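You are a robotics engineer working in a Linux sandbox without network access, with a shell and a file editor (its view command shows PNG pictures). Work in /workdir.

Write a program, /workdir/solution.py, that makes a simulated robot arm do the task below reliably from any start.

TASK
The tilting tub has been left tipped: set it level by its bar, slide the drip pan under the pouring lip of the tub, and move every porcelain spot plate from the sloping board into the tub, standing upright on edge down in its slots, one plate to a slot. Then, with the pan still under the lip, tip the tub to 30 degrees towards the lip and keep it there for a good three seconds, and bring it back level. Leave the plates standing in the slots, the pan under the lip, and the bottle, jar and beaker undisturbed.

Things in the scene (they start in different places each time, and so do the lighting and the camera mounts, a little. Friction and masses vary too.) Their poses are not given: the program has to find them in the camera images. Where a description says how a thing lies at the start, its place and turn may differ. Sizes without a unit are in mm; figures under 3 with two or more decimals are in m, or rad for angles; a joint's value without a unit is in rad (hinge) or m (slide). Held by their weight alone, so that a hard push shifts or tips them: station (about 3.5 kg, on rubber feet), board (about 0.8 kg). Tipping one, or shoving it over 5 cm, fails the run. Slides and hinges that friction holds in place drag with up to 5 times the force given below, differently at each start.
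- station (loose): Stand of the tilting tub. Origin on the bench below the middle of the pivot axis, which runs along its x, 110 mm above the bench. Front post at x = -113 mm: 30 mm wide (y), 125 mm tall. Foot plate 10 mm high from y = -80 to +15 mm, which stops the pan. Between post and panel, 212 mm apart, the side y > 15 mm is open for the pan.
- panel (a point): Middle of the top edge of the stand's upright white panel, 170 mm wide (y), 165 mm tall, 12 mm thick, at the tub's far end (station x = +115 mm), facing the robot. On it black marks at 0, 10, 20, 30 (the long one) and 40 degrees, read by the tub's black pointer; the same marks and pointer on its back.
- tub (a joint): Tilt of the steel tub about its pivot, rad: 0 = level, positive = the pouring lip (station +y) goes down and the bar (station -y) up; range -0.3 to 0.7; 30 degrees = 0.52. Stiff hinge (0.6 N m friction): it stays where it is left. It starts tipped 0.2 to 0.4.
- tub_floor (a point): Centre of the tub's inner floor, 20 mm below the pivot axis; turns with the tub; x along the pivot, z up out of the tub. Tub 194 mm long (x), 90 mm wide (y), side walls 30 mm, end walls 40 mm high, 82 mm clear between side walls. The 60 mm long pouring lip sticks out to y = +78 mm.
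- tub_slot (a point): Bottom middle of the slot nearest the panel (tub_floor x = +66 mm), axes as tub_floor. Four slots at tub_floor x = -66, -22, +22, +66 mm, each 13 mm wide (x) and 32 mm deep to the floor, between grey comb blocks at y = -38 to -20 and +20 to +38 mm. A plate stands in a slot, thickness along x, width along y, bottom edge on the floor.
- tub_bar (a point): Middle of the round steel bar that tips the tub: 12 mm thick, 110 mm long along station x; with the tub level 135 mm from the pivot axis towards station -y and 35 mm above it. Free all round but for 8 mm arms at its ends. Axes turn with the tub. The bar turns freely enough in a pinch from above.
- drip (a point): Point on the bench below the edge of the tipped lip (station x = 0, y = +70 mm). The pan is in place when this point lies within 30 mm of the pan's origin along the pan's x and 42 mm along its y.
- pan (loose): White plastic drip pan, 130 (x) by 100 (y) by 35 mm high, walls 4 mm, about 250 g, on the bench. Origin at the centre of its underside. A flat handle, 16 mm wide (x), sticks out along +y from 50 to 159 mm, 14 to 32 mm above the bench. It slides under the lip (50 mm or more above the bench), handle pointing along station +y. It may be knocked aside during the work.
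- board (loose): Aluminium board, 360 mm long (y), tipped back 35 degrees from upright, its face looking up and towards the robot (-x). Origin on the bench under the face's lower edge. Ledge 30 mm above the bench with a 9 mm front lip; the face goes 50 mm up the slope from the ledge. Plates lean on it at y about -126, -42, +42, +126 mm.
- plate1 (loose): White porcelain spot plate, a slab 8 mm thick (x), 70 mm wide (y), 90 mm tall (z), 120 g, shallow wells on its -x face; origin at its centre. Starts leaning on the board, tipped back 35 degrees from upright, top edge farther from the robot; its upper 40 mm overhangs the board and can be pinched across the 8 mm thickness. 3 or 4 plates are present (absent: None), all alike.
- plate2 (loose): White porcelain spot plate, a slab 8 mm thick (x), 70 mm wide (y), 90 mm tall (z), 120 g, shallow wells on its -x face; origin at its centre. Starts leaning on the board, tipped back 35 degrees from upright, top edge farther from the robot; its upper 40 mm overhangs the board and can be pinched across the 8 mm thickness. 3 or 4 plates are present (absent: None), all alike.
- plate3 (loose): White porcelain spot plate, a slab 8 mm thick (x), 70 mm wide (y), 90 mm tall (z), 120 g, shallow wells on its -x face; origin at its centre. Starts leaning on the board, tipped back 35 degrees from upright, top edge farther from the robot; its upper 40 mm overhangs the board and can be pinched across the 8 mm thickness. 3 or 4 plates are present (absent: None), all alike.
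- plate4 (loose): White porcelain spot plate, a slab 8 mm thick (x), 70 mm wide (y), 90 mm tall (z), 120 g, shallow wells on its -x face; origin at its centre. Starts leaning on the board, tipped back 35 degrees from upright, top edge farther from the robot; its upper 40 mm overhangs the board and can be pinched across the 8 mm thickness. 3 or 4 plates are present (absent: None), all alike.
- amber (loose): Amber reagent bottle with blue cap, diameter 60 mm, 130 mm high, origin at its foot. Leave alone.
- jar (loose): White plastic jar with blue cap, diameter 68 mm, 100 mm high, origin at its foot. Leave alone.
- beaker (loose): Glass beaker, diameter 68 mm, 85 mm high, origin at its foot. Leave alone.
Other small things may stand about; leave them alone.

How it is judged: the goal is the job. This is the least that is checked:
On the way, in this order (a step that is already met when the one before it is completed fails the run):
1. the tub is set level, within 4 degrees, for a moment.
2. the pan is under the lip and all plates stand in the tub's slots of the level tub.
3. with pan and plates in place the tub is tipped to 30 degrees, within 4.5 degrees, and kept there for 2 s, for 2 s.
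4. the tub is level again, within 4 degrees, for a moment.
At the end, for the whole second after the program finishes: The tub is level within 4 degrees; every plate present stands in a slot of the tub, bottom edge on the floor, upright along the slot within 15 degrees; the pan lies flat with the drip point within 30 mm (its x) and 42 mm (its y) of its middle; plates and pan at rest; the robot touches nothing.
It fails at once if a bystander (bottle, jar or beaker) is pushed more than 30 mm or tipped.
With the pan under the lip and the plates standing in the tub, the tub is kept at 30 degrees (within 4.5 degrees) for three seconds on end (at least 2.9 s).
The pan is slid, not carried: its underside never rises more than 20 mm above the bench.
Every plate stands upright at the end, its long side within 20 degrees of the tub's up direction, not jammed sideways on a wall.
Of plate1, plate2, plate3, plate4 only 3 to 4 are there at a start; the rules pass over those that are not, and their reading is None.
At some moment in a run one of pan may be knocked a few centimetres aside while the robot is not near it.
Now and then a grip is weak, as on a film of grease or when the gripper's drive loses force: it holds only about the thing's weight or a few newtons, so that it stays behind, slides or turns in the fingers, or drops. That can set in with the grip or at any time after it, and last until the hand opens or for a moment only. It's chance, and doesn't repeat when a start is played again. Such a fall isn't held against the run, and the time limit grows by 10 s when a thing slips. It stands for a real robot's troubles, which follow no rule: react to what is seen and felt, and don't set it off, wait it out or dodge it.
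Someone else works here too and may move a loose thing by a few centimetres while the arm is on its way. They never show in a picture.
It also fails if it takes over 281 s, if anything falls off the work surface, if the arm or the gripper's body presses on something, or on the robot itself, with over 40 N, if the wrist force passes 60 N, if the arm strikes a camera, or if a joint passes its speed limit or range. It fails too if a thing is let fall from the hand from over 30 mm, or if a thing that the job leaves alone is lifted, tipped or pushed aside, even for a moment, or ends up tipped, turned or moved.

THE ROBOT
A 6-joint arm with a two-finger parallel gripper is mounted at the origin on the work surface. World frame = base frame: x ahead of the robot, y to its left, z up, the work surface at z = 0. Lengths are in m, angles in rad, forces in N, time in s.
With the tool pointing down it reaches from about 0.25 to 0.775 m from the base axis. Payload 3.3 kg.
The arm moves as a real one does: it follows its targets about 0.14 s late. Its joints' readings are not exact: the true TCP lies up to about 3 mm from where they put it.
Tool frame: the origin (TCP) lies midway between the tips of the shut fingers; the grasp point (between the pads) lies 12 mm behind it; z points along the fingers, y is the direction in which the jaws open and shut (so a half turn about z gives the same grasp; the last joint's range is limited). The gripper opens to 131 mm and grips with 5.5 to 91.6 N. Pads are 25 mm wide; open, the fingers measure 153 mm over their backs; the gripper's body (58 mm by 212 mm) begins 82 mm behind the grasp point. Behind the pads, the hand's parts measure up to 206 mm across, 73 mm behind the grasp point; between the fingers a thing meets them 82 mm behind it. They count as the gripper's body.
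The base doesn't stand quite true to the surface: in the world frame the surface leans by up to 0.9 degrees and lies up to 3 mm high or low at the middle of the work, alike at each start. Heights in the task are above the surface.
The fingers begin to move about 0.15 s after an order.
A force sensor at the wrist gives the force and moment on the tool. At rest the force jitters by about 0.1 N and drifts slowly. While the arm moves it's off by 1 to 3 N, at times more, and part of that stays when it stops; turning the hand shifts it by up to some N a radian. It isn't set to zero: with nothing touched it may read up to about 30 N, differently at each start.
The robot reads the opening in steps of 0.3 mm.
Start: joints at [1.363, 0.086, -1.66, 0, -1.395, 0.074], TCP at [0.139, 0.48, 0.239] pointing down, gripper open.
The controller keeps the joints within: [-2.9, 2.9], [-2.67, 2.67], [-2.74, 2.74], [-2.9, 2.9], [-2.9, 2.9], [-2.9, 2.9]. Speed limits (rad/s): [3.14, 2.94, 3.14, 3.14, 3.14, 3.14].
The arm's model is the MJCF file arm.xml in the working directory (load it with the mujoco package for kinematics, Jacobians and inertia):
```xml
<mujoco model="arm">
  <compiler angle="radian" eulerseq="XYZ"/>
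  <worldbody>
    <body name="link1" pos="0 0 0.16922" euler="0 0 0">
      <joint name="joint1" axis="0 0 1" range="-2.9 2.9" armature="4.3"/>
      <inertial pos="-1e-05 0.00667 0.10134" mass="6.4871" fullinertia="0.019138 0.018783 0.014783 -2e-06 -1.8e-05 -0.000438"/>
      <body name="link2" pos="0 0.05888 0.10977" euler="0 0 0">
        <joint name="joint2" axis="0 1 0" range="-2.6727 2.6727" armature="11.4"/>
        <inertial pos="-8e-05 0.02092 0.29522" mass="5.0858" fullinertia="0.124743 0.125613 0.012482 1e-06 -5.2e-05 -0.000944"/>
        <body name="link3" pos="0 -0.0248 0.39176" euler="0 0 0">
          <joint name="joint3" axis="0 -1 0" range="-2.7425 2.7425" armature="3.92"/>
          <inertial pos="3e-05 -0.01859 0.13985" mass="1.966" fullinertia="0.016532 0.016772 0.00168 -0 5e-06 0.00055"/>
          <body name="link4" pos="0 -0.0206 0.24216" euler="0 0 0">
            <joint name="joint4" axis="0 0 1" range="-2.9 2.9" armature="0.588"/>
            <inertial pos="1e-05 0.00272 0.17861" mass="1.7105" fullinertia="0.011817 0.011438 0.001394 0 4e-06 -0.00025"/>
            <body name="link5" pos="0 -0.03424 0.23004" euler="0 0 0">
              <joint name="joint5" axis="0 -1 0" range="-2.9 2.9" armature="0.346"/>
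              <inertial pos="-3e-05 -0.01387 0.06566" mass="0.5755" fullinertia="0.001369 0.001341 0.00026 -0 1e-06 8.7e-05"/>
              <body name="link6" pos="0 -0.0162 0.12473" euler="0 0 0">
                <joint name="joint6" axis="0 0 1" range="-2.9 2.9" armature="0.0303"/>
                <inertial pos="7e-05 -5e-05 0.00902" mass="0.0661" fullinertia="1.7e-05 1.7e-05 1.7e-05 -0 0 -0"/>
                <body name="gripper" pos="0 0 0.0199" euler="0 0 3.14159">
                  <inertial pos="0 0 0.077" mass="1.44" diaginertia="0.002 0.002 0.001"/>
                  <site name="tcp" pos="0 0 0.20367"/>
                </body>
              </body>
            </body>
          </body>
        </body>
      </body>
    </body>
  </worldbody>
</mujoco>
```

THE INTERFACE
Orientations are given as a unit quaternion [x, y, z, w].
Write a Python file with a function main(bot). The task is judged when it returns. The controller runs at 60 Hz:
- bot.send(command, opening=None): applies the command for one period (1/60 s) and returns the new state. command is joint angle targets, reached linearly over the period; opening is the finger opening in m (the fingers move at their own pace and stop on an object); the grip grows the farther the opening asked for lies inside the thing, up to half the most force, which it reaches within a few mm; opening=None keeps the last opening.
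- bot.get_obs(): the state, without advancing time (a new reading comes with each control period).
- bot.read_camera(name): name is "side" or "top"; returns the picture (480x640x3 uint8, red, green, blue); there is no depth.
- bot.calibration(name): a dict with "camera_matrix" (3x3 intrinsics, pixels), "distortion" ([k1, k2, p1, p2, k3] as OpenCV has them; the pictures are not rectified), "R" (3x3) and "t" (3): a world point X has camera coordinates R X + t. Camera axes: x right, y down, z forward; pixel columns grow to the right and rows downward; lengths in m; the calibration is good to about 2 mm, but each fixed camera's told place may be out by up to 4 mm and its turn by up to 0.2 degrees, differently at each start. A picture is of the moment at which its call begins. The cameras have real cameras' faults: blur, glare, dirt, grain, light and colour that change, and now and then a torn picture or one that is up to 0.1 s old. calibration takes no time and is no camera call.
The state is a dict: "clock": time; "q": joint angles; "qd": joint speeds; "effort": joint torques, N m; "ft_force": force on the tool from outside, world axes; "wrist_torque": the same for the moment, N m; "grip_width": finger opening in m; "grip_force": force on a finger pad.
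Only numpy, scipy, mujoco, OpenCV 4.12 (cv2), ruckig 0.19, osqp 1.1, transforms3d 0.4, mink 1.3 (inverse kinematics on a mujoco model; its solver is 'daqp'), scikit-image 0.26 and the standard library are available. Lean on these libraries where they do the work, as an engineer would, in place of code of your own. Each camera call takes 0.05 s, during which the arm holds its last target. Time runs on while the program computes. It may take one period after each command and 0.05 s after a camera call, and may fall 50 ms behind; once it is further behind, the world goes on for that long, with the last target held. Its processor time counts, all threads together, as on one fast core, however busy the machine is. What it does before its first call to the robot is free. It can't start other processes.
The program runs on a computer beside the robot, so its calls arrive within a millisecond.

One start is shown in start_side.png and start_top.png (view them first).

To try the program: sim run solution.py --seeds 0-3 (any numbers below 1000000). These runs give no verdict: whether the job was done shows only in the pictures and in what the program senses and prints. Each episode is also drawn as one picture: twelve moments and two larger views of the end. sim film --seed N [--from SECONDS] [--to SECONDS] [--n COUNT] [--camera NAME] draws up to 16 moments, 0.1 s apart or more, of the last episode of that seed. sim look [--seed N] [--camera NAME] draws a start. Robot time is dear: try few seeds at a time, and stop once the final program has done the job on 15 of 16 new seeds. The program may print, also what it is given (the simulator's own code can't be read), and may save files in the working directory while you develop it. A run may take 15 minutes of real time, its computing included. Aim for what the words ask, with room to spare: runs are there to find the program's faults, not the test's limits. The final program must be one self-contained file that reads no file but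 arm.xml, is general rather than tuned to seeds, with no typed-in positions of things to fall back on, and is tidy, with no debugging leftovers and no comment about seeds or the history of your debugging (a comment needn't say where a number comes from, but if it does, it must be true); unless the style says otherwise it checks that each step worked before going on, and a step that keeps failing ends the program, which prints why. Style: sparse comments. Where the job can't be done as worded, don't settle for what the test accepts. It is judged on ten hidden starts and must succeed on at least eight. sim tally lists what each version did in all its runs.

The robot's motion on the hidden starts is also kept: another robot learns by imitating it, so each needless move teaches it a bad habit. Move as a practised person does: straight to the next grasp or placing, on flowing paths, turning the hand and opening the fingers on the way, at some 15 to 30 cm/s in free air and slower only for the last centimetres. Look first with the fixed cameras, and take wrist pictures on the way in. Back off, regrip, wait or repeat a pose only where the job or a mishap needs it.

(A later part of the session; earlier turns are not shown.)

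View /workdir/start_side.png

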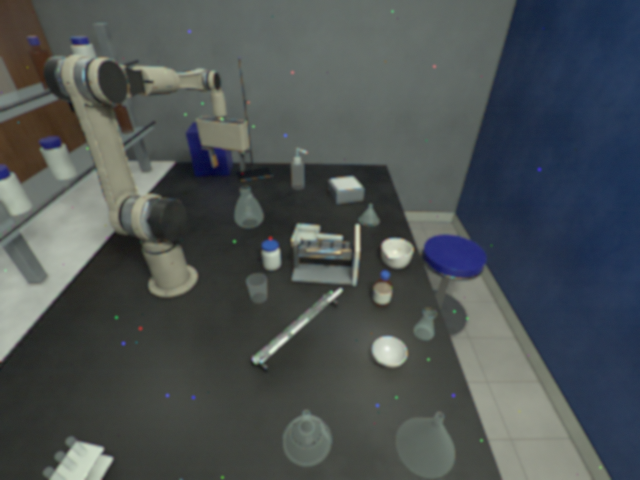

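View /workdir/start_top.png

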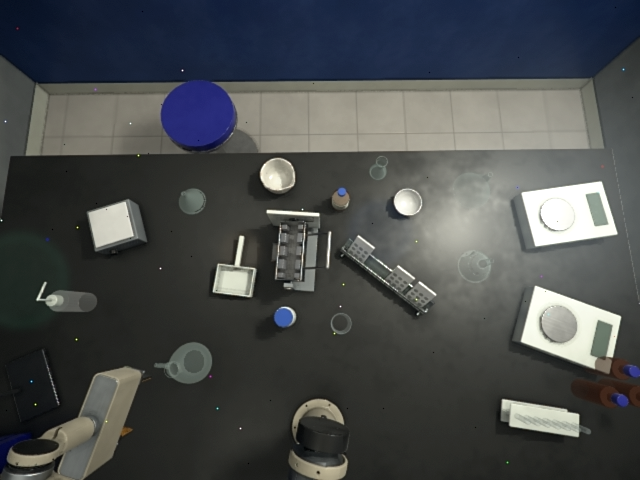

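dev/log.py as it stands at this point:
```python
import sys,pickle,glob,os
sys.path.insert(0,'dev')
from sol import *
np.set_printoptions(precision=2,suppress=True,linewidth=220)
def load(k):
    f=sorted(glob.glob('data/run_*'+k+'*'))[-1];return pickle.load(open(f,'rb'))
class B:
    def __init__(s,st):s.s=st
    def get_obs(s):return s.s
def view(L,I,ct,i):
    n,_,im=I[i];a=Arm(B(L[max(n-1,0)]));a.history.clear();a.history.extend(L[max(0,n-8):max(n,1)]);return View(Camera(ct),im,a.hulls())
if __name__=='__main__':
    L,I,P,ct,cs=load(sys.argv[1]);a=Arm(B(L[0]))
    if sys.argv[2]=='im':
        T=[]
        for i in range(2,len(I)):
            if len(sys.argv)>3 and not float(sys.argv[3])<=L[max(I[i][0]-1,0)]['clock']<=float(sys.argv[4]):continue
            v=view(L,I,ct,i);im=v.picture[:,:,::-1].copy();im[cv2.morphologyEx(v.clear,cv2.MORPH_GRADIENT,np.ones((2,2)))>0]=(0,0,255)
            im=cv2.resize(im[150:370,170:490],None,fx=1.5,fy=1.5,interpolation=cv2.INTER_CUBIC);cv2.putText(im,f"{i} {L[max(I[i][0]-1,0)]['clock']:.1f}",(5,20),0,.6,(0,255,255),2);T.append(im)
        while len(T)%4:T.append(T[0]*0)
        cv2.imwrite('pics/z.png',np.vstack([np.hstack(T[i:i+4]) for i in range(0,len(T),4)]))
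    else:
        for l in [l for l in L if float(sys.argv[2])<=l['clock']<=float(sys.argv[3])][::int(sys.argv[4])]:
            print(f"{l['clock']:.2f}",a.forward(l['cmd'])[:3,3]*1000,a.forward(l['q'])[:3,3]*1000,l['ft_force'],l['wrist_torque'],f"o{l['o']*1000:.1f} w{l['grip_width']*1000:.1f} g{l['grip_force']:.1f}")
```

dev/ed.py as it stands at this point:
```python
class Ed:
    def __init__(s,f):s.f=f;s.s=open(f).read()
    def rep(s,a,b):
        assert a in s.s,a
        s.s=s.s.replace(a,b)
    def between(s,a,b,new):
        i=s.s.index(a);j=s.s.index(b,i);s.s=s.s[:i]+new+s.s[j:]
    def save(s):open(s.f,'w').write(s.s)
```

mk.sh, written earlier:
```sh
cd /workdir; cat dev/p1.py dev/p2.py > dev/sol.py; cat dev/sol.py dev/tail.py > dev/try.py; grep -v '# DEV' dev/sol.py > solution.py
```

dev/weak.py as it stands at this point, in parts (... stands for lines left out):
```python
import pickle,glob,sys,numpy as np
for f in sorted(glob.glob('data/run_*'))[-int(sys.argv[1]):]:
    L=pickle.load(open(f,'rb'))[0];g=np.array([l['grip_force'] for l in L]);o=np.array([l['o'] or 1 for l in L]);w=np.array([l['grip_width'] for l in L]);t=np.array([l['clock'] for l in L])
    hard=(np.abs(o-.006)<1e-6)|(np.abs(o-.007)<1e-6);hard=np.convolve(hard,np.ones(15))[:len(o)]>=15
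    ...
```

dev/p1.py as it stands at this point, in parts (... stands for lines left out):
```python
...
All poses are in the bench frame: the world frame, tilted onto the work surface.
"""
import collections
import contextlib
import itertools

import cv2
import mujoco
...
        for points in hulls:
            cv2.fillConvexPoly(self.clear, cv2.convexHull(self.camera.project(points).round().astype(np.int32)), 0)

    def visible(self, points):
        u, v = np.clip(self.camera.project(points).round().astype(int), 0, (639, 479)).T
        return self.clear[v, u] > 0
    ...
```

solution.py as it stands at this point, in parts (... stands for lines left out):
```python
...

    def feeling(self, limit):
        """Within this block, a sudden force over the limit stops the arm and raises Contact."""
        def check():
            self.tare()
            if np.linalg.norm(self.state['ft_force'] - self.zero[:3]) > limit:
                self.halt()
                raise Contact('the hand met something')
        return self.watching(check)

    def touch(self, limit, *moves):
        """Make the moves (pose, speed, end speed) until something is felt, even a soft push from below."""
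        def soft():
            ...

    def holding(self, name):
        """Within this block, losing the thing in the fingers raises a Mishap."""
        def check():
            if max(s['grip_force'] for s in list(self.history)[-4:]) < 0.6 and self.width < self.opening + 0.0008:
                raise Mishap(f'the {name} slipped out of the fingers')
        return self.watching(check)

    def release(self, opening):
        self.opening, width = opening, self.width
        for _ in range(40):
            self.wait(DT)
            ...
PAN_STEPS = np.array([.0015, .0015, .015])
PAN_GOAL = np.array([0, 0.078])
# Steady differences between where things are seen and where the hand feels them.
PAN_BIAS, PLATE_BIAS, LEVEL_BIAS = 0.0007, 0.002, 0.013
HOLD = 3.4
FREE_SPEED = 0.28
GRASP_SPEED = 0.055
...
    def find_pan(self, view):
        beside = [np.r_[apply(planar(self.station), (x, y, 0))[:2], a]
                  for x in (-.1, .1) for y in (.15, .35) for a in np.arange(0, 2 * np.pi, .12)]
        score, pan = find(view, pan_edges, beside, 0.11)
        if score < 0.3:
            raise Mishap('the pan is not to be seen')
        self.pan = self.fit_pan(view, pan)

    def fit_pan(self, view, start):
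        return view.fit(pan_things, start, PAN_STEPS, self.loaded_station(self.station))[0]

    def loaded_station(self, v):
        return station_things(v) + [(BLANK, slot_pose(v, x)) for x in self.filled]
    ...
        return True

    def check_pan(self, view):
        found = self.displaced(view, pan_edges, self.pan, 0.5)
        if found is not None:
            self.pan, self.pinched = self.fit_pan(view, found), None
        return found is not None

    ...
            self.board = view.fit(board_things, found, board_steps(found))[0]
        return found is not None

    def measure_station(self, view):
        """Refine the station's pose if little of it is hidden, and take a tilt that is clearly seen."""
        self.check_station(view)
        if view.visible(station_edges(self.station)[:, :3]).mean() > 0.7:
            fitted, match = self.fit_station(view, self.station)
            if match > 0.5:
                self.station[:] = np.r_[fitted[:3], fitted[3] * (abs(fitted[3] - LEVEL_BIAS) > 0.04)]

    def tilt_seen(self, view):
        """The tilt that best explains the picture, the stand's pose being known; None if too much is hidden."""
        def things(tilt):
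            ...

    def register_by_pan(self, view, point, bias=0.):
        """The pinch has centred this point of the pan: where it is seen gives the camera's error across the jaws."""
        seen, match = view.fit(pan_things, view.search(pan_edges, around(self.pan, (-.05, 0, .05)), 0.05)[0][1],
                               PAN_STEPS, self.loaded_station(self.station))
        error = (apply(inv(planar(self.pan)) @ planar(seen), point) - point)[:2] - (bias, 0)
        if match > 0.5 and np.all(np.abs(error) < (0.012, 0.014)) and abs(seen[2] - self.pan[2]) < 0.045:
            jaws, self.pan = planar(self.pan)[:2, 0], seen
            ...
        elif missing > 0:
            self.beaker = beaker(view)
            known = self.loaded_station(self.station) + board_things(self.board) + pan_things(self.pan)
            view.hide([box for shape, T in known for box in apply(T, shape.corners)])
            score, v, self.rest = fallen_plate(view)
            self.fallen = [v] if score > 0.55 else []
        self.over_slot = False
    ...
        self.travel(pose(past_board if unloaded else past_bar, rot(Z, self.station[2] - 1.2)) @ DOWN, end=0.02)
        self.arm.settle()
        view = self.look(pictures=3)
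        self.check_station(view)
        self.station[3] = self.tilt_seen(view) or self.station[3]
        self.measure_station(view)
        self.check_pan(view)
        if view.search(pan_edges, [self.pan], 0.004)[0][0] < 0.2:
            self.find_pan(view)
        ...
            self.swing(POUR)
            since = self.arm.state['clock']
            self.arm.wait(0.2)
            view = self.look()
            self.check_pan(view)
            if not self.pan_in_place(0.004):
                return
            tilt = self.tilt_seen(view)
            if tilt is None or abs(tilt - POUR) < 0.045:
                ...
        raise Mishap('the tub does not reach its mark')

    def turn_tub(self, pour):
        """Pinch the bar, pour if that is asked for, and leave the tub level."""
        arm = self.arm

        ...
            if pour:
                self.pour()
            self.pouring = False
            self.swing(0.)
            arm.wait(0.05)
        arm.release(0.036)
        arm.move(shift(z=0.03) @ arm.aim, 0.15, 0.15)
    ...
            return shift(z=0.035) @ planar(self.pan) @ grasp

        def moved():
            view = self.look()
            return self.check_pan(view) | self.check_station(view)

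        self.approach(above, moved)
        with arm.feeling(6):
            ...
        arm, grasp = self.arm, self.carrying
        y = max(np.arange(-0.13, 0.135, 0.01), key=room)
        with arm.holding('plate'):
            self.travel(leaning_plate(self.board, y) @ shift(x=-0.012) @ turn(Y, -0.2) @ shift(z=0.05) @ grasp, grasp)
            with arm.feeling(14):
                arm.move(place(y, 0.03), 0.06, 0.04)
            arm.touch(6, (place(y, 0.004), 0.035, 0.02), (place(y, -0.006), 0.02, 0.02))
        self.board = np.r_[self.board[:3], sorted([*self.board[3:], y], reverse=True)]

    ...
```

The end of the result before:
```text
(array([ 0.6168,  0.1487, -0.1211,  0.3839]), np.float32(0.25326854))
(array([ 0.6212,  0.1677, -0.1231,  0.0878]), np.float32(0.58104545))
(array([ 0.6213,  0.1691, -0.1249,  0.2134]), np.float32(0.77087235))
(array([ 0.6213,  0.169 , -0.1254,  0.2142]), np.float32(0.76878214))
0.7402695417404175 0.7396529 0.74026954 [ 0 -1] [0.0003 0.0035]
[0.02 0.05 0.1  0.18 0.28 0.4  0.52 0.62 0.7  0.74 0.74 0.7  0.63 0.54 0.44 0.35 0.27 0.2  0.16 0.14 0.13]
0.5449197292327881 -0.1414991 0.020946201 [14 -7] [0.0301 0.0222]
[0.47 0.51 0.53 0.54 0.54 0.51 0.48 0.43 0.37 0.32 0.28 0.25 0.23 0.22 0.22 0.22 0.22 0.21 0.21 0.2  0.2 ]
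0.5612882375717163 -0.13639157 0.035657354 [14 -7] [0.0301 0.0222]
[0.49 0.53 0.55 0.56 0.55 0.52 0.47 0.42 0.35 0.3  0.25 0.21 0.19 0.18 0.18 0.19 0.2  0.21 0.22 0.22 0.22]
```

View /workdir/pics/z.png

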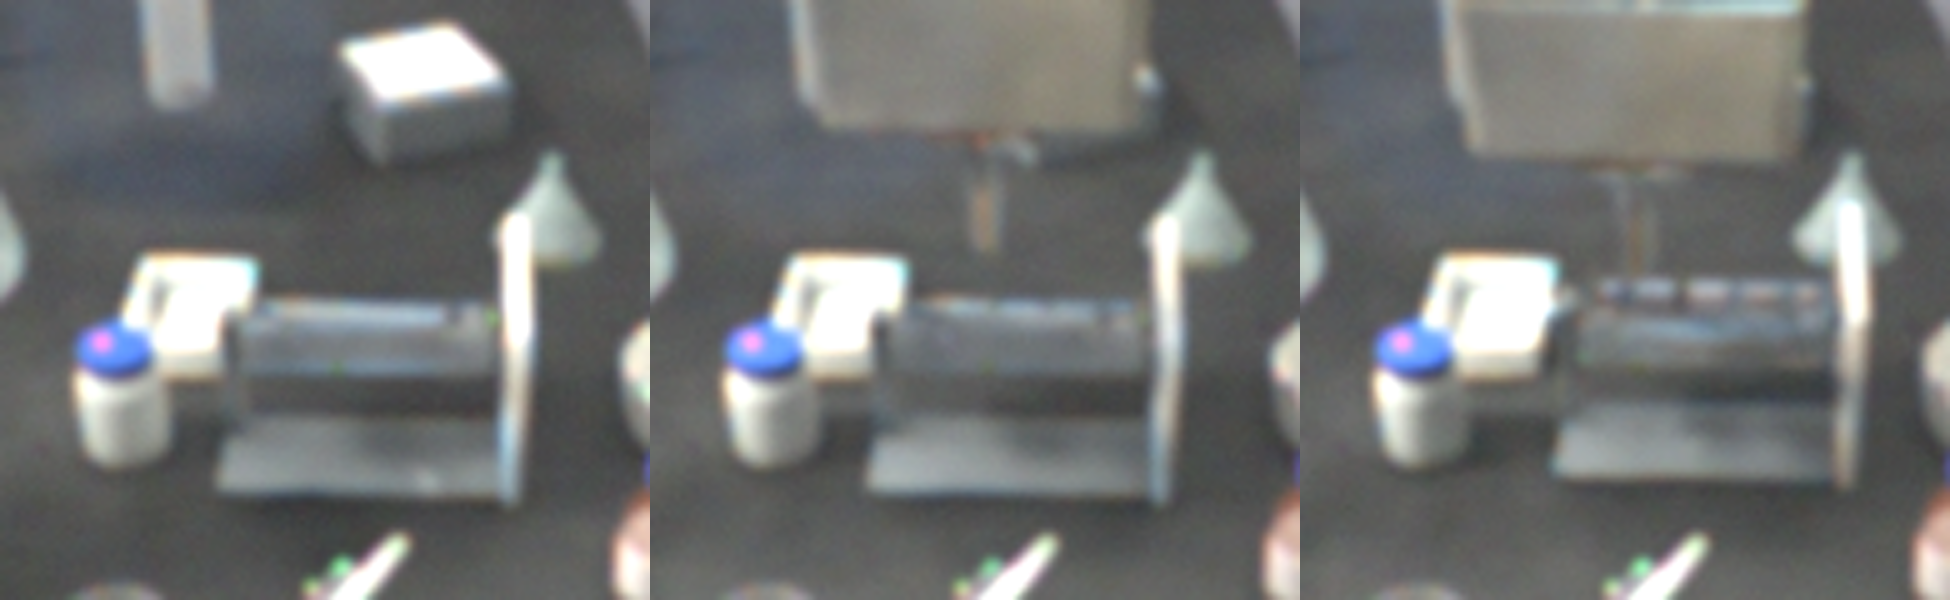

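```bash
cd /workdir && export OMP_NUM_THREADS=1; cat > dev/x2.py <<'E'
import sys;sys.path.insert(0,'dev')
from log import *
for f in sorted(glob.glob('data/run_*'))[-20:]:
    L,I,P,ct,cs=pickle.load(open(f,'rb'))
    print(f[-11:],[ (f'{a[1][3]:.0f}' if a[0]=='  station' else 'T'+'/'.join(f'{x[0][0]*1000:.0f}' for x in a[2])) for t,a in P if isinstance(a[0],str) and a[0] in('  station','  tilts')])
E
python dev/x2.py; cat > dev/x3.py <<'E'
import sys;sys.path.insert(0,'dev')
from log import *
import time
for f in sorted(glob.glob('data/run_*'))[-16:]:
    L,I,P,ct,cs=pickle.load(open(f,'rb'))
    ms=[(t,a) for t,a in P if isinstance(a[0],str) and a[0]=='  pan miss']
    st=P[0][1][0].copy();st[3]=0
    if len(ms)<2: continue
    t,a=ms[1]
    i=[k for k in range(len(I)) if I[k][1]=='top' and abs(L[max(I[k][0]-1,0)]['clock']-t)<.01][0]
    v=view(L,I,ct,i)
    st=v.fit(station_things,st,STATION_STEPS)[0] if v.visible(station_edges(st)[:,:3]).mean()>.6 else st
    pan=np.r_[apply(planar(st),(0,.078,0))[:2],st[2]]
    def ed(p):
        e=pan_edges(p);return e[apply(inv(planar(st)),e[:,:3])[:,1]>.05]
    out=[]
    for e,r in ((pan_edges,.05),(pan_edges,.015),(ed,.05)):
        if e is ed:
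            keep=apply(inv(planar(st)),pan_edges(pan)[:,:3])[:,1]>.055
            e=lambda p:pan_edges(p)[keep]
        s,p=v.search(e,around(pan,(-.05,0,.05)),r)[0]
        p,m=v.fit(pan_things,p,PAN_STEPS,station_things(st))
        out.append(f'{s:.2f} {m:.2f} {(apply(inv(planar(pan)),np.r_[p[:2],0])[:2]*1000).round(1)} {p[2]-pan[2]:.3f}')
    print(f[-11:],a[1].round(1),*out,sep=' | ')
E
python dev/x3.py
```

```text
9852.17.pkl ['1', 'T4/10', '-29', '6', '-2', 'T-5/-4', '-14']
9862.09.pkl ['1', '-0', 'T5/-234', '11', '-0', '-1', 'T12/-13', '4']
9862.52.pkl ['9', 'T9/8', '-1', '8', '7', '4', 'T3/3', '-8']
9923.14.pkl ['19', '14', '10', 'T-12/-121', '1', 'T-97/-132', '-9', 'T-15/-26', '38', 'T-67/-100', '2', '15', 'T21/23', '-10', '6', 'T7/9', '3']
0111.21.pkl ['3', '2', 'T7/6', '-26', '15']
0132.00.pkl ['-12', '-6', 'T-17/-16', '-5', '-18', '-22', 'T-20/-19', '-1']
0135.39.pkl ['24', 'T22/21', '4', '18', '11', '8', 'T9/8', '-2']
0167.39.pkl ['9', '9', 'T9/8', '-3', '6', '3', 'T4/3', '-3', 'T-1/-1', '-2', '-3', 'T536/537', 'T-9/-30', '4']
0314.30.pkl ['-10', '0', '-12']
0321.57.pkl ['4', '0', '-1', '5']
0326.82.pkl ['6', '9', '11', '15']
0354.10.pkl ['3', '10', 'T12/11', '-1', '12', '14', 'T17/14', '-6', '9']
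0457.34.pkl ['3', '10', '7', 'T517/-283', 'T-13/-15', '12']
0462.47.pkl ['0', '-1', '-6', 'T522/531', 'T2/-13', '12']
0463.30.pkl ['-18', '-18', '-7', 'T546/655', 'T-4/-29', '-12']
0474.88.pkl ['5', '4', '-5', '1', 'T514/516', 'T-19/-75', '20']
0531.72.pkl ['2', 'T-1/-5', '-15', '-11', '-14']
0569.22.pkl ['-4', 'T22/24', '-3', '-3', 'T7/5', '0', '5', '8', '9', 'T16/14', '-6']
0576.61.pkl ['T22/-30', '-10', '2', 'T7/-260', '4', '3', '5', 'T3/4', '-7', '-3', 'T532/530', 'T6/-27', '2']
0592.82.pkl ['T430/445', '30', '-40', 'T-54/-52', '33', '5', '1', '-6', 'T-1/-1', '-1', 'T-5/-3', '-1', 'T-6/-5', '-1', '-8', 'T501/569', 'T-46/-48', '7', 'T-7/-11', '15']
0111.21.pkl | -2.8 | 0.32 0.73 [-4.4  5.7] -0.023 | 0.32 0.73 [-4.4  5.7] -0.023 | 0.50 0.73 [-4.4  5.7] -0.023
0132.00.pkl | -2.3 | 0.31 0.82 [-0.6  0.4] -0.005 | 0.31 0.82 [-0.6  0.4] -0.005 | 0.51 0.83 [-0.2  0.4] -0.003
0135.39.pkl | 6.9 | 0.44 0.74 [32.7  1.6] -0.014 | 0.14 0.28 [-7.4  1.6] -0.002 | 0.56 0.74 [32.7  1.6] -0.014
0167.39.pkl | 3.1 | 0.34 0.79 [1.9 3.1] -0.011 | 0.34 0.79 [1.9 3.1] -0.011 | 0.54 0.83 [ 1.7 -2.3] -0.013
0314.30.pkl | -1.0 | 0.27 0.69 [-26.9 -60. ] 0.012 | 0.08 0.62 [-1.9 -2. ] -0.063 | 0.23 0.68 [-30.7 -57.1] 0.030
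0321.57.pkl | -1.8 | 0.36 0.78 [-0.8  1.1] 0.002 | 0.36 0.78 [-0.8  1.1] 0.002 | 0.55 0.79 [-0.8  1.1] 0.002
0326.82.pkl | 7.0 | 0.35 0.32 [ 25.4 -29.7] 0.046 | 0.17 0.62 [20.  -5.8] -0.013 | 0.52 0.64 [20.6 -5.8] -0.011
0354.10.pkl | 10.8 | 0.22 0.37 [-14.8 -30.6] 0.019 | 0.09 0.57 [14.8 11. ] -0.042 | 0.15 0.38 [-13.4 -38.5] 0.148
0457.34.pkl | [0.1 7.9] | 0.56 0.74 [-0.5 10. ] -0.002 | 0.56 0.74 [-0.5 10. ] -0.002 | 0.79 0.82 [-0.1  4.4] -0.002
0462.47.pkl | [-2.5  3.6] | 0.41 0.77 [-5.5  3.5] -0.026 | 0.41 0.77 [-5.5  3.5] -0.026 | 0.52 0.78 [-5.4  3.7] -0.025
0463.30.pkl | [ -0.5 -19.3] | 0.44 0.43 [ 0.2 27.5] 0.001 | 0.42 0.82 [ 0.8 -0.6] 0.002 | 0.76 0.82 [ 0.8 -0.6] 0.002
0474.88.pkl | [-1.7  3.7] | 0.37 0.81 [-0.7  1.5] 0.001 | 0.37 0.81 [-0.7  1.5] 0.001 | 0.55 0.81 [-0.7  1.6] 0.001
0531.72.pkl | [  3.9 -22.6] | 0.30 0.45 [ 3.8 23.8] -0.003 | 0.29 0.81 [ 4.5 -4.2] -0.008 | 0.52 0.82 [ 4.3 -4.2] -0.010
0569.22.pkl | [  4.5 -34.5] | 0.33 0.39 [ 12.  -13.6] 0.051 | 0.32 0.54 [6.9 2.3] -0.011 | 0.54 0.62 [ 6.8 -2.2] -0.015
0576.61.pkl | [  1.1 -23.8] | 0.40 0.47 [  0.7 -20.9] -0.013 | 0.31 0.79 [2.8 2.3] -0.002 | 0.55 0.83 [ 1.3 -2.4] -0.004
0592.82.pkl | [48.4 16.9] | 0.46 0.63 [44.4 17. ] -0.113 | 0.17 0.31 [15.1 18.7] -0.080 | 0.59 0.64 [44.3 17. ] -0.114
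```

```bash
cd /workdir && export OMP_NUM_THREADS=1; python - <<'E'
import sys;sys.path.insert(0,'dev')
from log import *
for k in ('569.22',):
    L,I,P,ct,cs=load(k);print('==',k)
    for t,a in P:
        if t>27: print(f'{t:.2f}',*a)
E
python dev/log.py 569.22 im 27 200; cp pics/z.png pics/z1.png; python dev/log.py 531.72 im 14 21; cp pics/z.png pics/z2.png
```

View /workdir/pics/z1.png

View /workdir/pics/z2.png

```text
== 569.22
27.68   tilts {np.float64(-0.0), np.float64(-0.06)} [(array([0.01]), np.float32(0.5926181)), (array([0.01]), np.float32(0.58881503))] 1.0
27.68   station [-0.17  0.07 -0.98  0.31] 0.59214276
27.68   lying 0.7180886 [ 0.47 -0.04 -1.77] 0.004
27.68   board [ 0.48 -0.19 -0.55  0.04 -0.04 -0.13] [] [-0.066, -0.022, 0.022]
27.68   stock [ 0.56  0.09 -0.12  0.  ] [0, 0, 0, 0] [-0.    0.08 -0.01]
31.66   station [0.06 0.04 0.14 4.77] 0.6004783
32.21   plate [-3.12 -0.07 -0.08] 45.14628767967224 0.007905 [-2.26  1.43  4.69]
35.24   insert [0. 0.] 33.82898813644811 13.813488188939145 [-1.97  0.39 16.61]
35.88   insert [-3.5  0. ] 38.50301129161732 -81.73343644643306 [ 0.05 -0.43 -5.11]
37.38   insert [-3.5  5. ] 33.38297609494958 22.34162660842476 [-2.13 -2.46 14.76]
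38.69   insert [3.5 5. ] 33.77484762562316 13.667273782636498 [-2.85 -2.28 27.76]
41.58   insert [-7.  5.] 1.9538272256222344 20.55797678278913 [-2.1  -1.08 16.17]
41.58   camera offset [-6.94  0.88]
44.64   station [-0.2  -0.17  0.56  7.95] 0.6100382
44.64 the pan has been moved [ 0.56  0.13 -0.13] [-0.01  0.04 -0.  ]
44.64   standing 0.5549506 [-1.13 -0.71]
44.64   camera offset [ 0.68 -0.09]
45.17   plate [-1.92 -0.29 -0.43] 45.79264998435974 0.007905 [ 0.08 -0.09 -0.6 ]
49.62   insert [0. 0.] -2.116715605106706 18.665319971222605 [-2.17  0.3  16.63]
52.94   station [-0.1   0.01 -0.4   9.46] 0.60851115
52.94 the pan has been moved [ 0.56  0.16 -0.13] [-0.01  0.07  0.  ]
52.94   standing 0.51512325 [-0.14  0.47]
52.94   camera offset [ 0.08 -0.01]
53.48   plate [-1.49 -0.08 -0.1 ] 45.79559326171875 0.007905 [-0.08 -0.12 -1.43]
58.31   insert [0. 0.] -1.7646116527469669 16.352471860570066 [-2.02  0.25 15.45]
58.81   rooms [0.   3.78 0.   0.  ]
69.88   seated -0.02000000000000006 [-1.   -0.11 -5.96]
72.86   tilts {np.float64(0.0), np.float64(-0.02)} [(array([0.02]), np.float32(0.70802605)), (array([0.01]), np.float32(0.7080201))] 1.0
72.86   station [ 0.14  0.14  1.12 -5.53] 0.70921886
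72.86   lying 0.49713397 [0.24 0.45 0.92] 0.045
72.86   board [ 0.48 -0.19 -0.55] [] [-0.066, -0.022, 0.022]
72.86   stock [ 0.56  0.09 -0.12  0.  ] [1, 1, 1, 0] [-0.01  0.07 -0.  ]
72.86 Stopped: a plate has fallen where it cannot be found.
```

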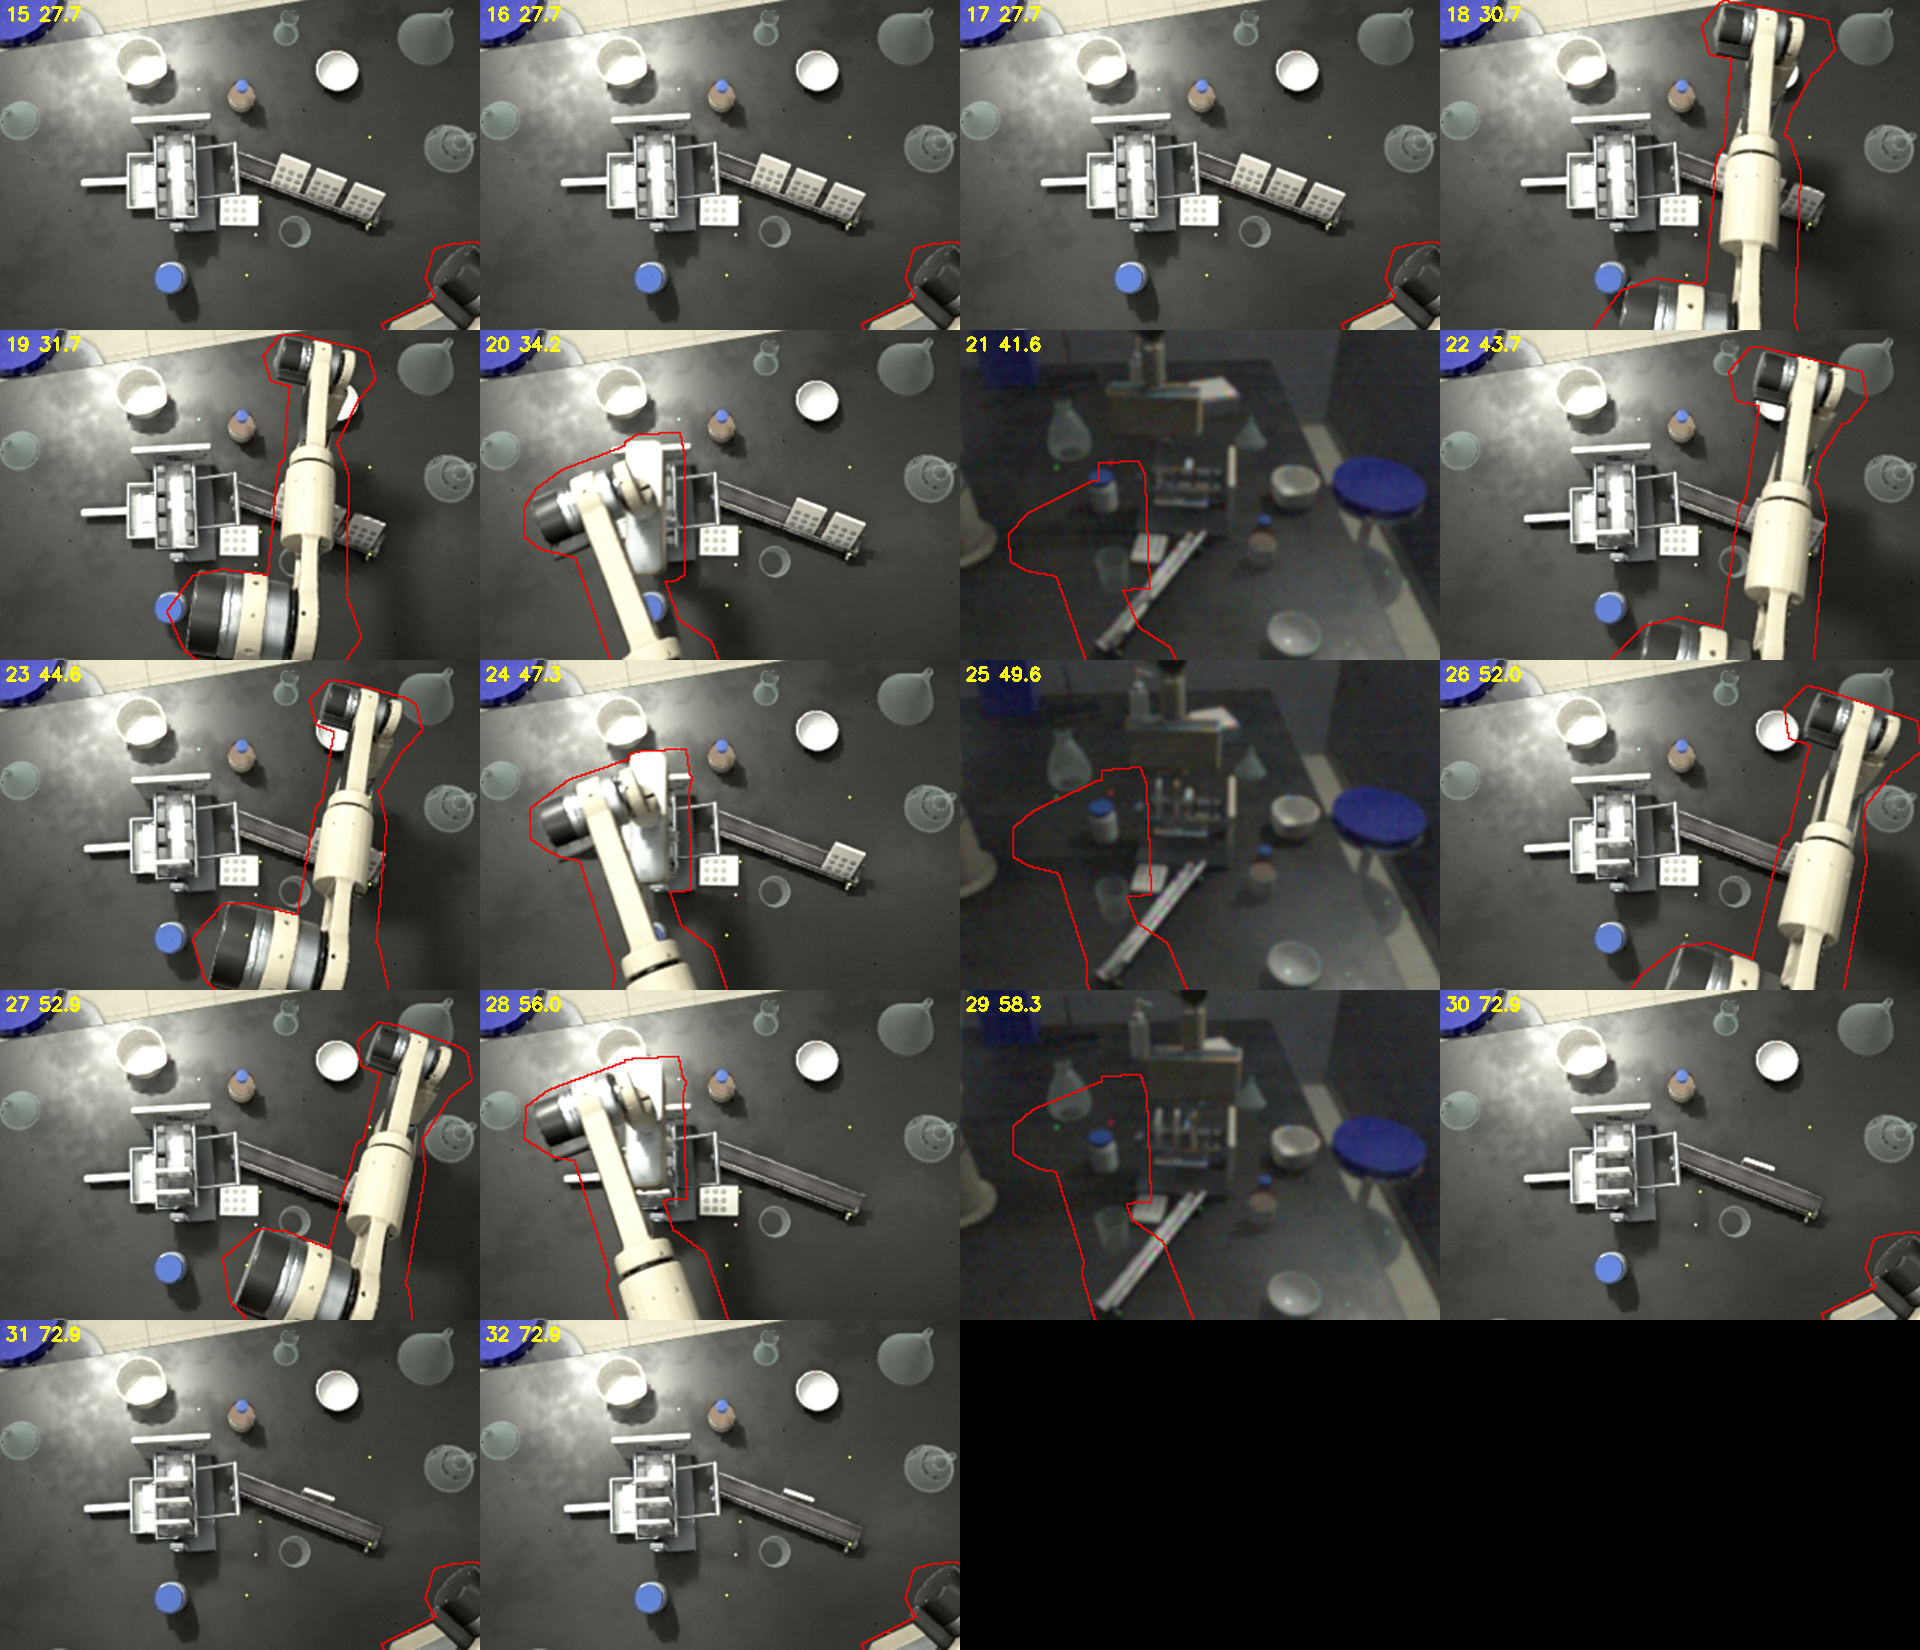

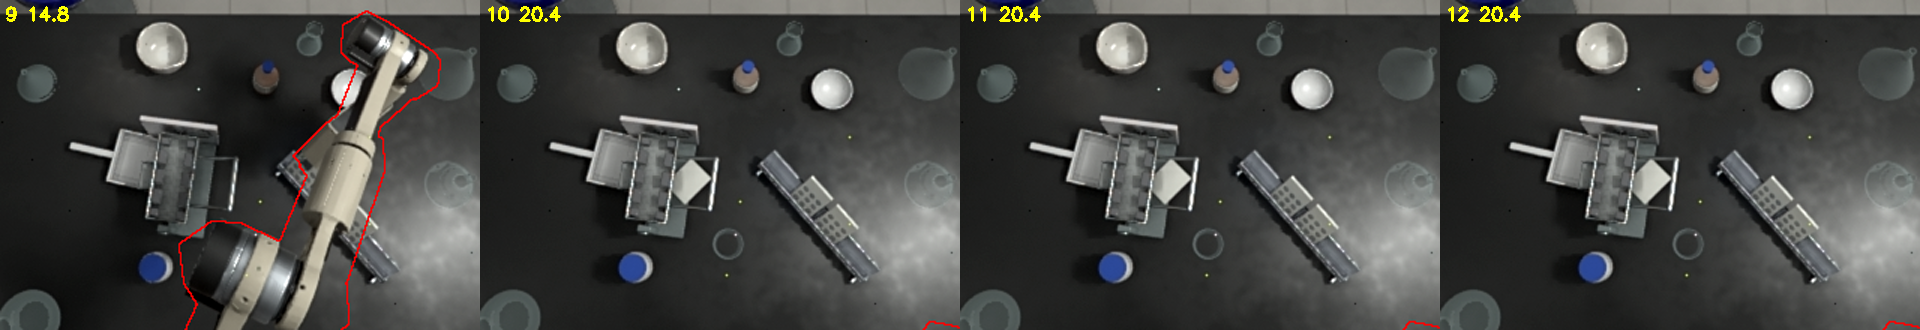

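```bash
cd /workdir && export OMP_NUM_THREADS=1; cat > dev/e.py <<'E'
import sys;sys.path.insert(0,'dev')
from ed import Ed
e=Ed('dev/p1.py')
e.rep("import contextlib\n","import contextlib\nimport copy\n")
e.rep('''    def visible(self, points):''','''    def without(self, things):
        """This view with the things masked out too."""
        view = copy.copy(self)
        view.clear = self.clear.copy()
        view.hide([box for shape, T in things for box in apply(T, shape.corners)])
        view.clear = cv2.erode(view.clear, np.ones((3, 3)))
        return view

    def visible(self, points):''')
e.save()
e=Ed('dev/p2.py')
e.rep('''        def check():
            self.tare()
            if np.linalg.norm(self.state['ft_force'] - self.zero[:3]) > limit:
                self.halt()
                raise Contact('the hand met something')
''','''        def check():
            self.tare()
            if min(np.linalg.norm(self.state['ft_force'] - zero[:3]) for zero in (self.zero, free)) > limit:
                self.halt()
                raise Contact('the hand met something')

        free = self.zero  # coming off a thing is a sudden change too, but back to this reading
''')
e.rep("PAN_BIAS, PLATE_BIAS, LEVEL_BIAS = 0.0007, 0.002, 0.013\n","PAN_BIAS, PLATE_BIAS = 0.0007, 0.002\nLOOKS_LEVEL = (-0.06, 0.04)  # the tilts that the camera may read on a level tub\n")
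e.rep('''        score, pan = find(view, pan_edges, beside, 0.11)''','''        score, pan = find(self.pan_view(view), pan_edges, beside, 0.11)''')
e.rep('''    def fit_pan(self, view, start):
        return view.fit(pan_things, start, PAN_STEPS, self.loaded_station(self.station))[0]
''','''    def pan_view(self, view):
        return view.without(self.loaded_station(self.station))

    def fit_pan(self, view, start):
        return view.fit(pan_things, start, PAN_STEPS, self.loaded_station(self.station))
''')
e.rep("self.pan = self.fit_pan(view, pan)","self.pan = self.fit_pan(view, pan)[0]")
e.rep("self.displaced(view, pan_edges, self.pan, 0.5)","self.displaced(self.pan_view(view), pan_edges, self.pan, 0.5)")
e.rep("self.fit_pan(view, found), None","self.fit_pan(view, found)[0], None")
e.between("    def measure_station(","    def tilt_seen(",'''    def measure_station(self, view, *starts):
        """Refine the station's pose if little of it is hidden, and take a tilt that is clearly seen."""
        if view.visible(station_edges(self.station)[:, :3]).mean() > 0.7:
            fitted, match = self.fit_station(view, self.station)
            for other, better in (self.fit_station(view, start) for start in starts):
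                if better > match + 0.02:
                    fitted, match = other, better
            print('  station', (fitted - self.station) * 1000, match)  # DEV
            if match > 0.5:
                self.station[:] = np.r_[fitted[:3], 0 if LOOKS_LEVEL[0] < fitted[3] < LOOKS_LEVEL[1] else fitted[3]]

''')
e.rep('''        seen, match = view.fit(pan_things, view.search(pan_edges, around(self.pan, (-.05, 0, .05)), 0.05)[0][1],
                               PAN_STEPS, self.loaded_station(self.station))
''','''        _, found = self.pan_view(view).search(pan_edges, around(self.pan, (-.05, 0, .05)), 0.05)[0]
        seen, match = self.fit_pan(view, found)
''')
e.rep('''            view.hide([box for shape, T in known for box in apply(T, shape.corners)])
            score, v, self.rest = fallen_plate(view)''','''            score, v, self.rest = fallen_plate(view.without(known))''')
e.rep('''        self.check_station(view)
        self.station[3] = self.tilt_seen(view) or self.station[3]
        self.measure_station(view)
        self.check_pan(view)
        if view.search(pan_edges, [self.pan], 0.004)[0][0] < 0.2:''','''        guesses = [np.r_[v[:3], t] for v in around(self.station, (-.06, 0, .06)) for t in np.arange(-.3, .7, .075)]
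        self.measure_station(view, view.search(station_edges, guesses, 0.06)[0][1])
        self.check_pan(view)
        if view.search(pan_edges, [self.pan], 0.004)[0][0] < 0.2:''')
e.rep('''        view = self.look()
        self.measure_station(view)
''','''        view = self.look()
        self.check_station(view)
        self.measure_station(view)
''')
e.rep('''        """Pinch the bar, pour if that is asked for, and leave the tub level."""''','''        """Pinch the bar, and either pour and come back level or raise a low bar so that it can be pressed level."""''')
e.rep("            self.swing(0.)\n","            self.swing(0. if pour else 0.1)\n")
e.rep('''            self.travel(leaning_plate(self.board, y) @ shift(x=-0.012) @ turn(Y, -0.2) @ shift(z=0.05) @ grasp, grasp)
            with arm.feeling(14):
                arm.move(place(y, 0.03), 0.06, 0.04)
            arm.touch(6, (place(y, 0.004), 0.035, 0.02), (place(y, -0.006), 0.02, 0.02))''','''            self.travel(place(y, 0.036, out=0.045), grasp)
            with arm.feeling(14):
                arm.move(place(y, 0.022), 0.05, 0.03)
            arm.touch(6, (place(y, 0.004), 0.03, 0.02), (place(y, -0.012), 0.02, 0.02))''')
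e.save()
E
python dev/e.py; sh dev/mk.sh; cat > dev/x3.py <<'E'
import sys;sys.path.insert(0,'dev')
from log import *
import time
for f in sorted(glob.glob('data/run_*'))[-16:]:
    L,I,P,ct,cs=pickle.load(open(f,'rb'))
    ms=[(t,a) for t,a in P if isinstance(a[0],str) and a[0]=='  pan miss']
    st=P[0][1][0].copy();st[3]=0
    if len(ms)<2: continue
    t0,a=ms[1]
    print(f[-11:],a[1].round(1))
    for i in [k for k in range(len(I)) if I[k][1]=='top' and L[max(I[k][0]-1,0)]['clock']>t0-.01][:20:2]:
        v=view(L,I,ct,i)
        st=v.fit(station_things,st,STATION_STEPS)[0] if v.visible(station_edges(st)[:,:3]).mean()>.6 else st
        st[3]=0
        pan=np.r_[apply(planar(st),(0,.078,0))[:2],st[2]]
        w=v.without(station_things(st))
        s,p=w.search(pan_edges,around(pan,np.linspace(-.5,.5,15)),.06)[0]
        p,m=v.fit(pan_things,p,PAN_STEPS,station_things(st))
        seen=w.visible(pan_edges(pan)[:,:3]).mean()
        if seen>.2: print(f'   {L[I[i][0]-1]["clock"]:.0f} {seen:.2f} {s:.2f} {m:.2f} {(apply(inv(planar(pan)),np.r_[p[:2],0])[:2]*1000).round(0)} {p[2]-pan[2]:.2f}',end=' |')
    print()
E
python dev/x3.py
```

```text
0111.21.pkl -2.8
   11 0.49 0.34 0.73 [-4.  6.] -0.02 |   15 0.70 0.52 0.79 [-4.  4.] -0.01 |   22 0.70 0.51 0.70 [-3.  5.] -0.01 |   29 0.70 0.52 0.76 [-5.  4.] -0.01 |   29 0.70 0.51 0.73 [-4.  5.] -0.01 |   32 0.70 0.53 0.74 [-21.  35.] 0.02 |
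0132.00.pkl -2.3
   10 0.45 0.35 0.83 [-0.  0.] -0.00 |   15 0.69 0.62 0.87 [16. 32.] -0.05 |   23 0.69 0.62 0.84 [16. 32.] -0.05 |   29 0.69 0.62 0.83 [16. 32.] -0.05 |   29 0.69 0.62 0.83 [16. 32.] -0.05 |   33 0.69 0.62 0.83 [16. 32.] -0.05 |   41 0.69 0.62 0.79 [16. 31.] -0.05 |   57 0.69 0.62 0.78 [17. 31.] -0.05 |
0135.39.pkl 6.9
   11 0.51 0.36 0.73 [32.  2.] -0.02 |   15 0.70 0.48 0.73 [32.  4.] -0.01 |   20 0.70 0.52 0.77 [28.  6.] -0.01 |   24 0.52 0.39 0.77 [27.  4.] -0.02 |   27 0.49 0.40 0.80 [-0.  1.] -0.01 |   31 0.70 0.51 0.78 [3. 3.] 0.00 |   39 0.70 0.50 0.72 [2. 2.] -0.00 |   48 0.70 0.42 0.67 [-24. -12.] 0.01 |   62 0.70 0.43 0.65 [-24. -12.] 0.01 |
0167.39.pkl 3.1
   11 0.45 0.37 0.83 [ 2. -3.] -0.01 |   15 0.69 0.54 0.83 [ 3. -3.] -0.01 |   22 0.70 0.53 0.75 [ 3. -3.] -0.01 |   29 0.70 0.53 0.75 [ 3. -3.] -0.01 |   29 0.70 0.53 0.75 [ 3. -2.] -0.01 |   32 0.70 0.54 0.76 [ 2. -3.] -0.00 |   40 0.70 0.54 0.70 [ 3. -3.] -0.01 |   58 0.70 0.67 0.86 [28. 65.] -0.05 |   69 0.70 0.66 0.86 [28. 65.] -0.05 |
0314.30.pkl -1.0
   15 0.68 0.54 0.82 [ 1. -1.] 0.00 |   32 0.68 0.55 0.74 [-44.  -8.] 0.08 |   51 0.69 0.55 0.69 [-44.  -7.] 0.08 |   68 0.50 0.40 0.57 [-44.  -7.] 0.08 |   71 0.43 0.33 0.48 [-2. -5.] -0.02 |
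0321.57.pkl -1.8
   12 0.48 0.37 0.81 [-1.  1.] 0.00 |   16 0.70 0.56 0.85 [-0.  4.] 0.00 |   32 0.70 0.57 0.78 [-0.  4.] 0.00 |   50 0.70 0.56 0.78 [-0.  4.] -0.00 |   67 0.70 0.57 0.75 [-0.  4.] -0.00 |
0326.82.pkl 7.0
   12 0.47 0.35 0.65 [20. -6.] -0.01 |   15 0.70 0.50 0.71 [20. -8.] -0.01 |   34 0.70 0.50 0.66 [20. -8.] -0.01 |   51 0.70 0.50 0.60 [20. -8.] -0.01 |   68 0.70 0.50 0.55 [ 23. -13.] -0.00 |
0354.10.pkl 10.8
   15 0.70 0.58 0.74 [12.  7.] -0.01 |   36 0.70 0.54 0.69 [ 14. -13.] 0.00 |   57 0.70 0.54 0.69 [ 14. -13.] 0.00 |   59 0.70 0.53 0.69 [ 14. -13.] -0.00 |   82 0.70 0.54 0.59 [ 14. -13.] 0.00 |   103 0.70 0.54 0.62 [ 14. -13.] 0.00 |   103 0.70 0.54 0.62 [ 14. -13.] 0.00 |
0457.34.pkl [0.1 7.9]
   14 0.70 0.57 0.82 [-0.  4.] -0.00 |   23 0.70 0.54 0.74 [  2. -12.] -0.00 |   31 0.70 0.54 0.65 [  2. -12.] -0.00 |   43 0.50 0.40 0.96 [  3. -12.] 0.01 |   51 0.70 0.55 0.53 [  2. -12.] 0.01 |   51 0.70 0.54 0.52 [  2. -12.] 0.01 |   51 0.70 0.54 0.55 [  2. -12.] 0.01 |
0462.47.pkl [-2.5  3.6]
   12 0.46 0.36 0.78 [-5.  4.] -0.03 |   15 0.70 0.58 0.85 [-5.  4.] -0.02 |   23 0.70 0.51 0.73 [-22. -10.] 0.05 |   33 0.70 0.51 0.67 [-21. -10.] 0.04 |   40 0.63 0.51 0.88 [-21. -10.] 0.05 |   47 0.62 0.49 0.85 [-21. -10.] 0.05 |   52 0.70 0.51 0.61 [-21. -10.] 0.05 |   52 0.70 0.51 0.61 [-22. -10.] 0.05 |   52 0.70 0.51 0.61 [-22. -10.] 0.05 |
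0463.30.pkl [ -0.5 -19.3]
   14 0.68 0.54 0.82 [ 1. -1.] 0.00 |   24 0.68 0.55 0.77 [ 1. -1.] -0.00 |   32 0.68 0.54 0.68 [-44.  -8.] 0.08 |   42 0.46 0.34 0.54 [-45.  -8.] 0.07 |   46 0.48 0.38 0.95 [-1.  0.] -0.01 |   53 0.41 0.33 0.85 [-2. -1.] -0.02 |   57 0.68 0.54 0.62 [-1. -1.] -0.01 |   57 0.68 0.54 0.62 [-1. -0.] -0.01 |
0474.88.pkl [-1.7  3.7]
   12 0.48 0.37 0.80 [-1.  1.] -0.00 |   16 0.70 0.56 0.79 [-0.  4.] -0.00 |   23 0.70 0.57 0.78 [-0.  4.] 0.00 |   33 0.70 0.57 0.79 [-0.  4.] -0.00 |   41 0.70 0.57 0.75 [-0.  4.] -0.00 |   54 0.55 0.45 0.94 [-1.  3.] -0.00 |   62 0.70 0.58 0.66 [-1.  5.] -0.00 |   62 0.70 0.58 0.66 [-1.  5.] -0.01 |
0531.72.pkl [  3.9 -22.6]
   11 0.47 0.36 0.82 [ 4. -4.] -0.01 |   15 0.70 0.56 0.88 [44. 33.] -0.09 |   20 0.70 0.56 0.88 [43. 32.] -0.09 |   25 0.63 0.41 0.84 [44. 33.] -0.09 |   28 0.48 0.38 0.85 [2. 2.] 0.02 |   32 0.70 0.56 0.89 [3. 1.] 0.02 |   40 0.70 0.56 0.79 [3. 1.] 0.02 |
0569.22.pkl [  4.5 -34.5]
   11 0.47 0.37 0.62 [ 7. -2.] -0.01 |   15 0.70 0.56 0.76 [ 4. -4.] -0.02 |   19 0.70 0.56 0.78 [ 5. -5.] -0.02 |   21 0.70 0.56 0.78 [ 5. -5.] -0.02 |   28 0.70 0.55 0.78 [ 5. -5.] -0.02 |   28 0.70 0.55 0.78 [ 4. -5.] -0.02 |   32 0.70 0.55 0.78 [ 5. -5.] -0.02 |   44 0.70 0.54 0.72 [ -7. -12.] -0.00 |   53 0.70 0.54 0.67 [ -7. -12.] -0.00 |
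0576.61.pkl [  1.1 -23.8]
   18 0.50 0.39 0.81 [ 2. -1.] -0.00 |   21 0.71 0.57 0.84 [ 3. -2.] -0.00 |   27 0.72 0.59 0.88 [ 2. -2.] 0.00 |   30 0.72 0.58 0.87 [ 2. -3.] -0.01 |   38 0.72 0.58 0.85 [ 3. -2.] -0.01 |   66 0.72 0.59 0.72 [ 2. -2.] -0.00 |   66 0.72 0.58 0.72 [ 4. -2.] -0.00 |   69 0.71 0.57 0.79 [ 2. -2.] -0.01 |   76 0.63 0.51 0.92 [ 2. -2.] -0.01 |
0592.82.pkl [48.4 16.9]
   23 0.67 0.49 0.72 [44. 17.] -0.11 |   28 0.67 0.48 0.76 [44. 17.] -0.11 |   28 0.67 0.48 0.76 [44. 17.] -0.11 |   33 0.52 0.34 0.69 [41. 19.] -0.16 |   38 0.67 0.48 0.74 [-0.  4.] -0.00 |   47 0.67 0.48 0.70 [-0.  4.] -0.00 |   55 0.67 0.47 0.63 [-0.  4.] -0.00 |   62 0.68 0.48 0.65 [-0.  4.] 0.00 |   62 0.68 0.49 0.64 [-1.  3.] 0.00 |
```

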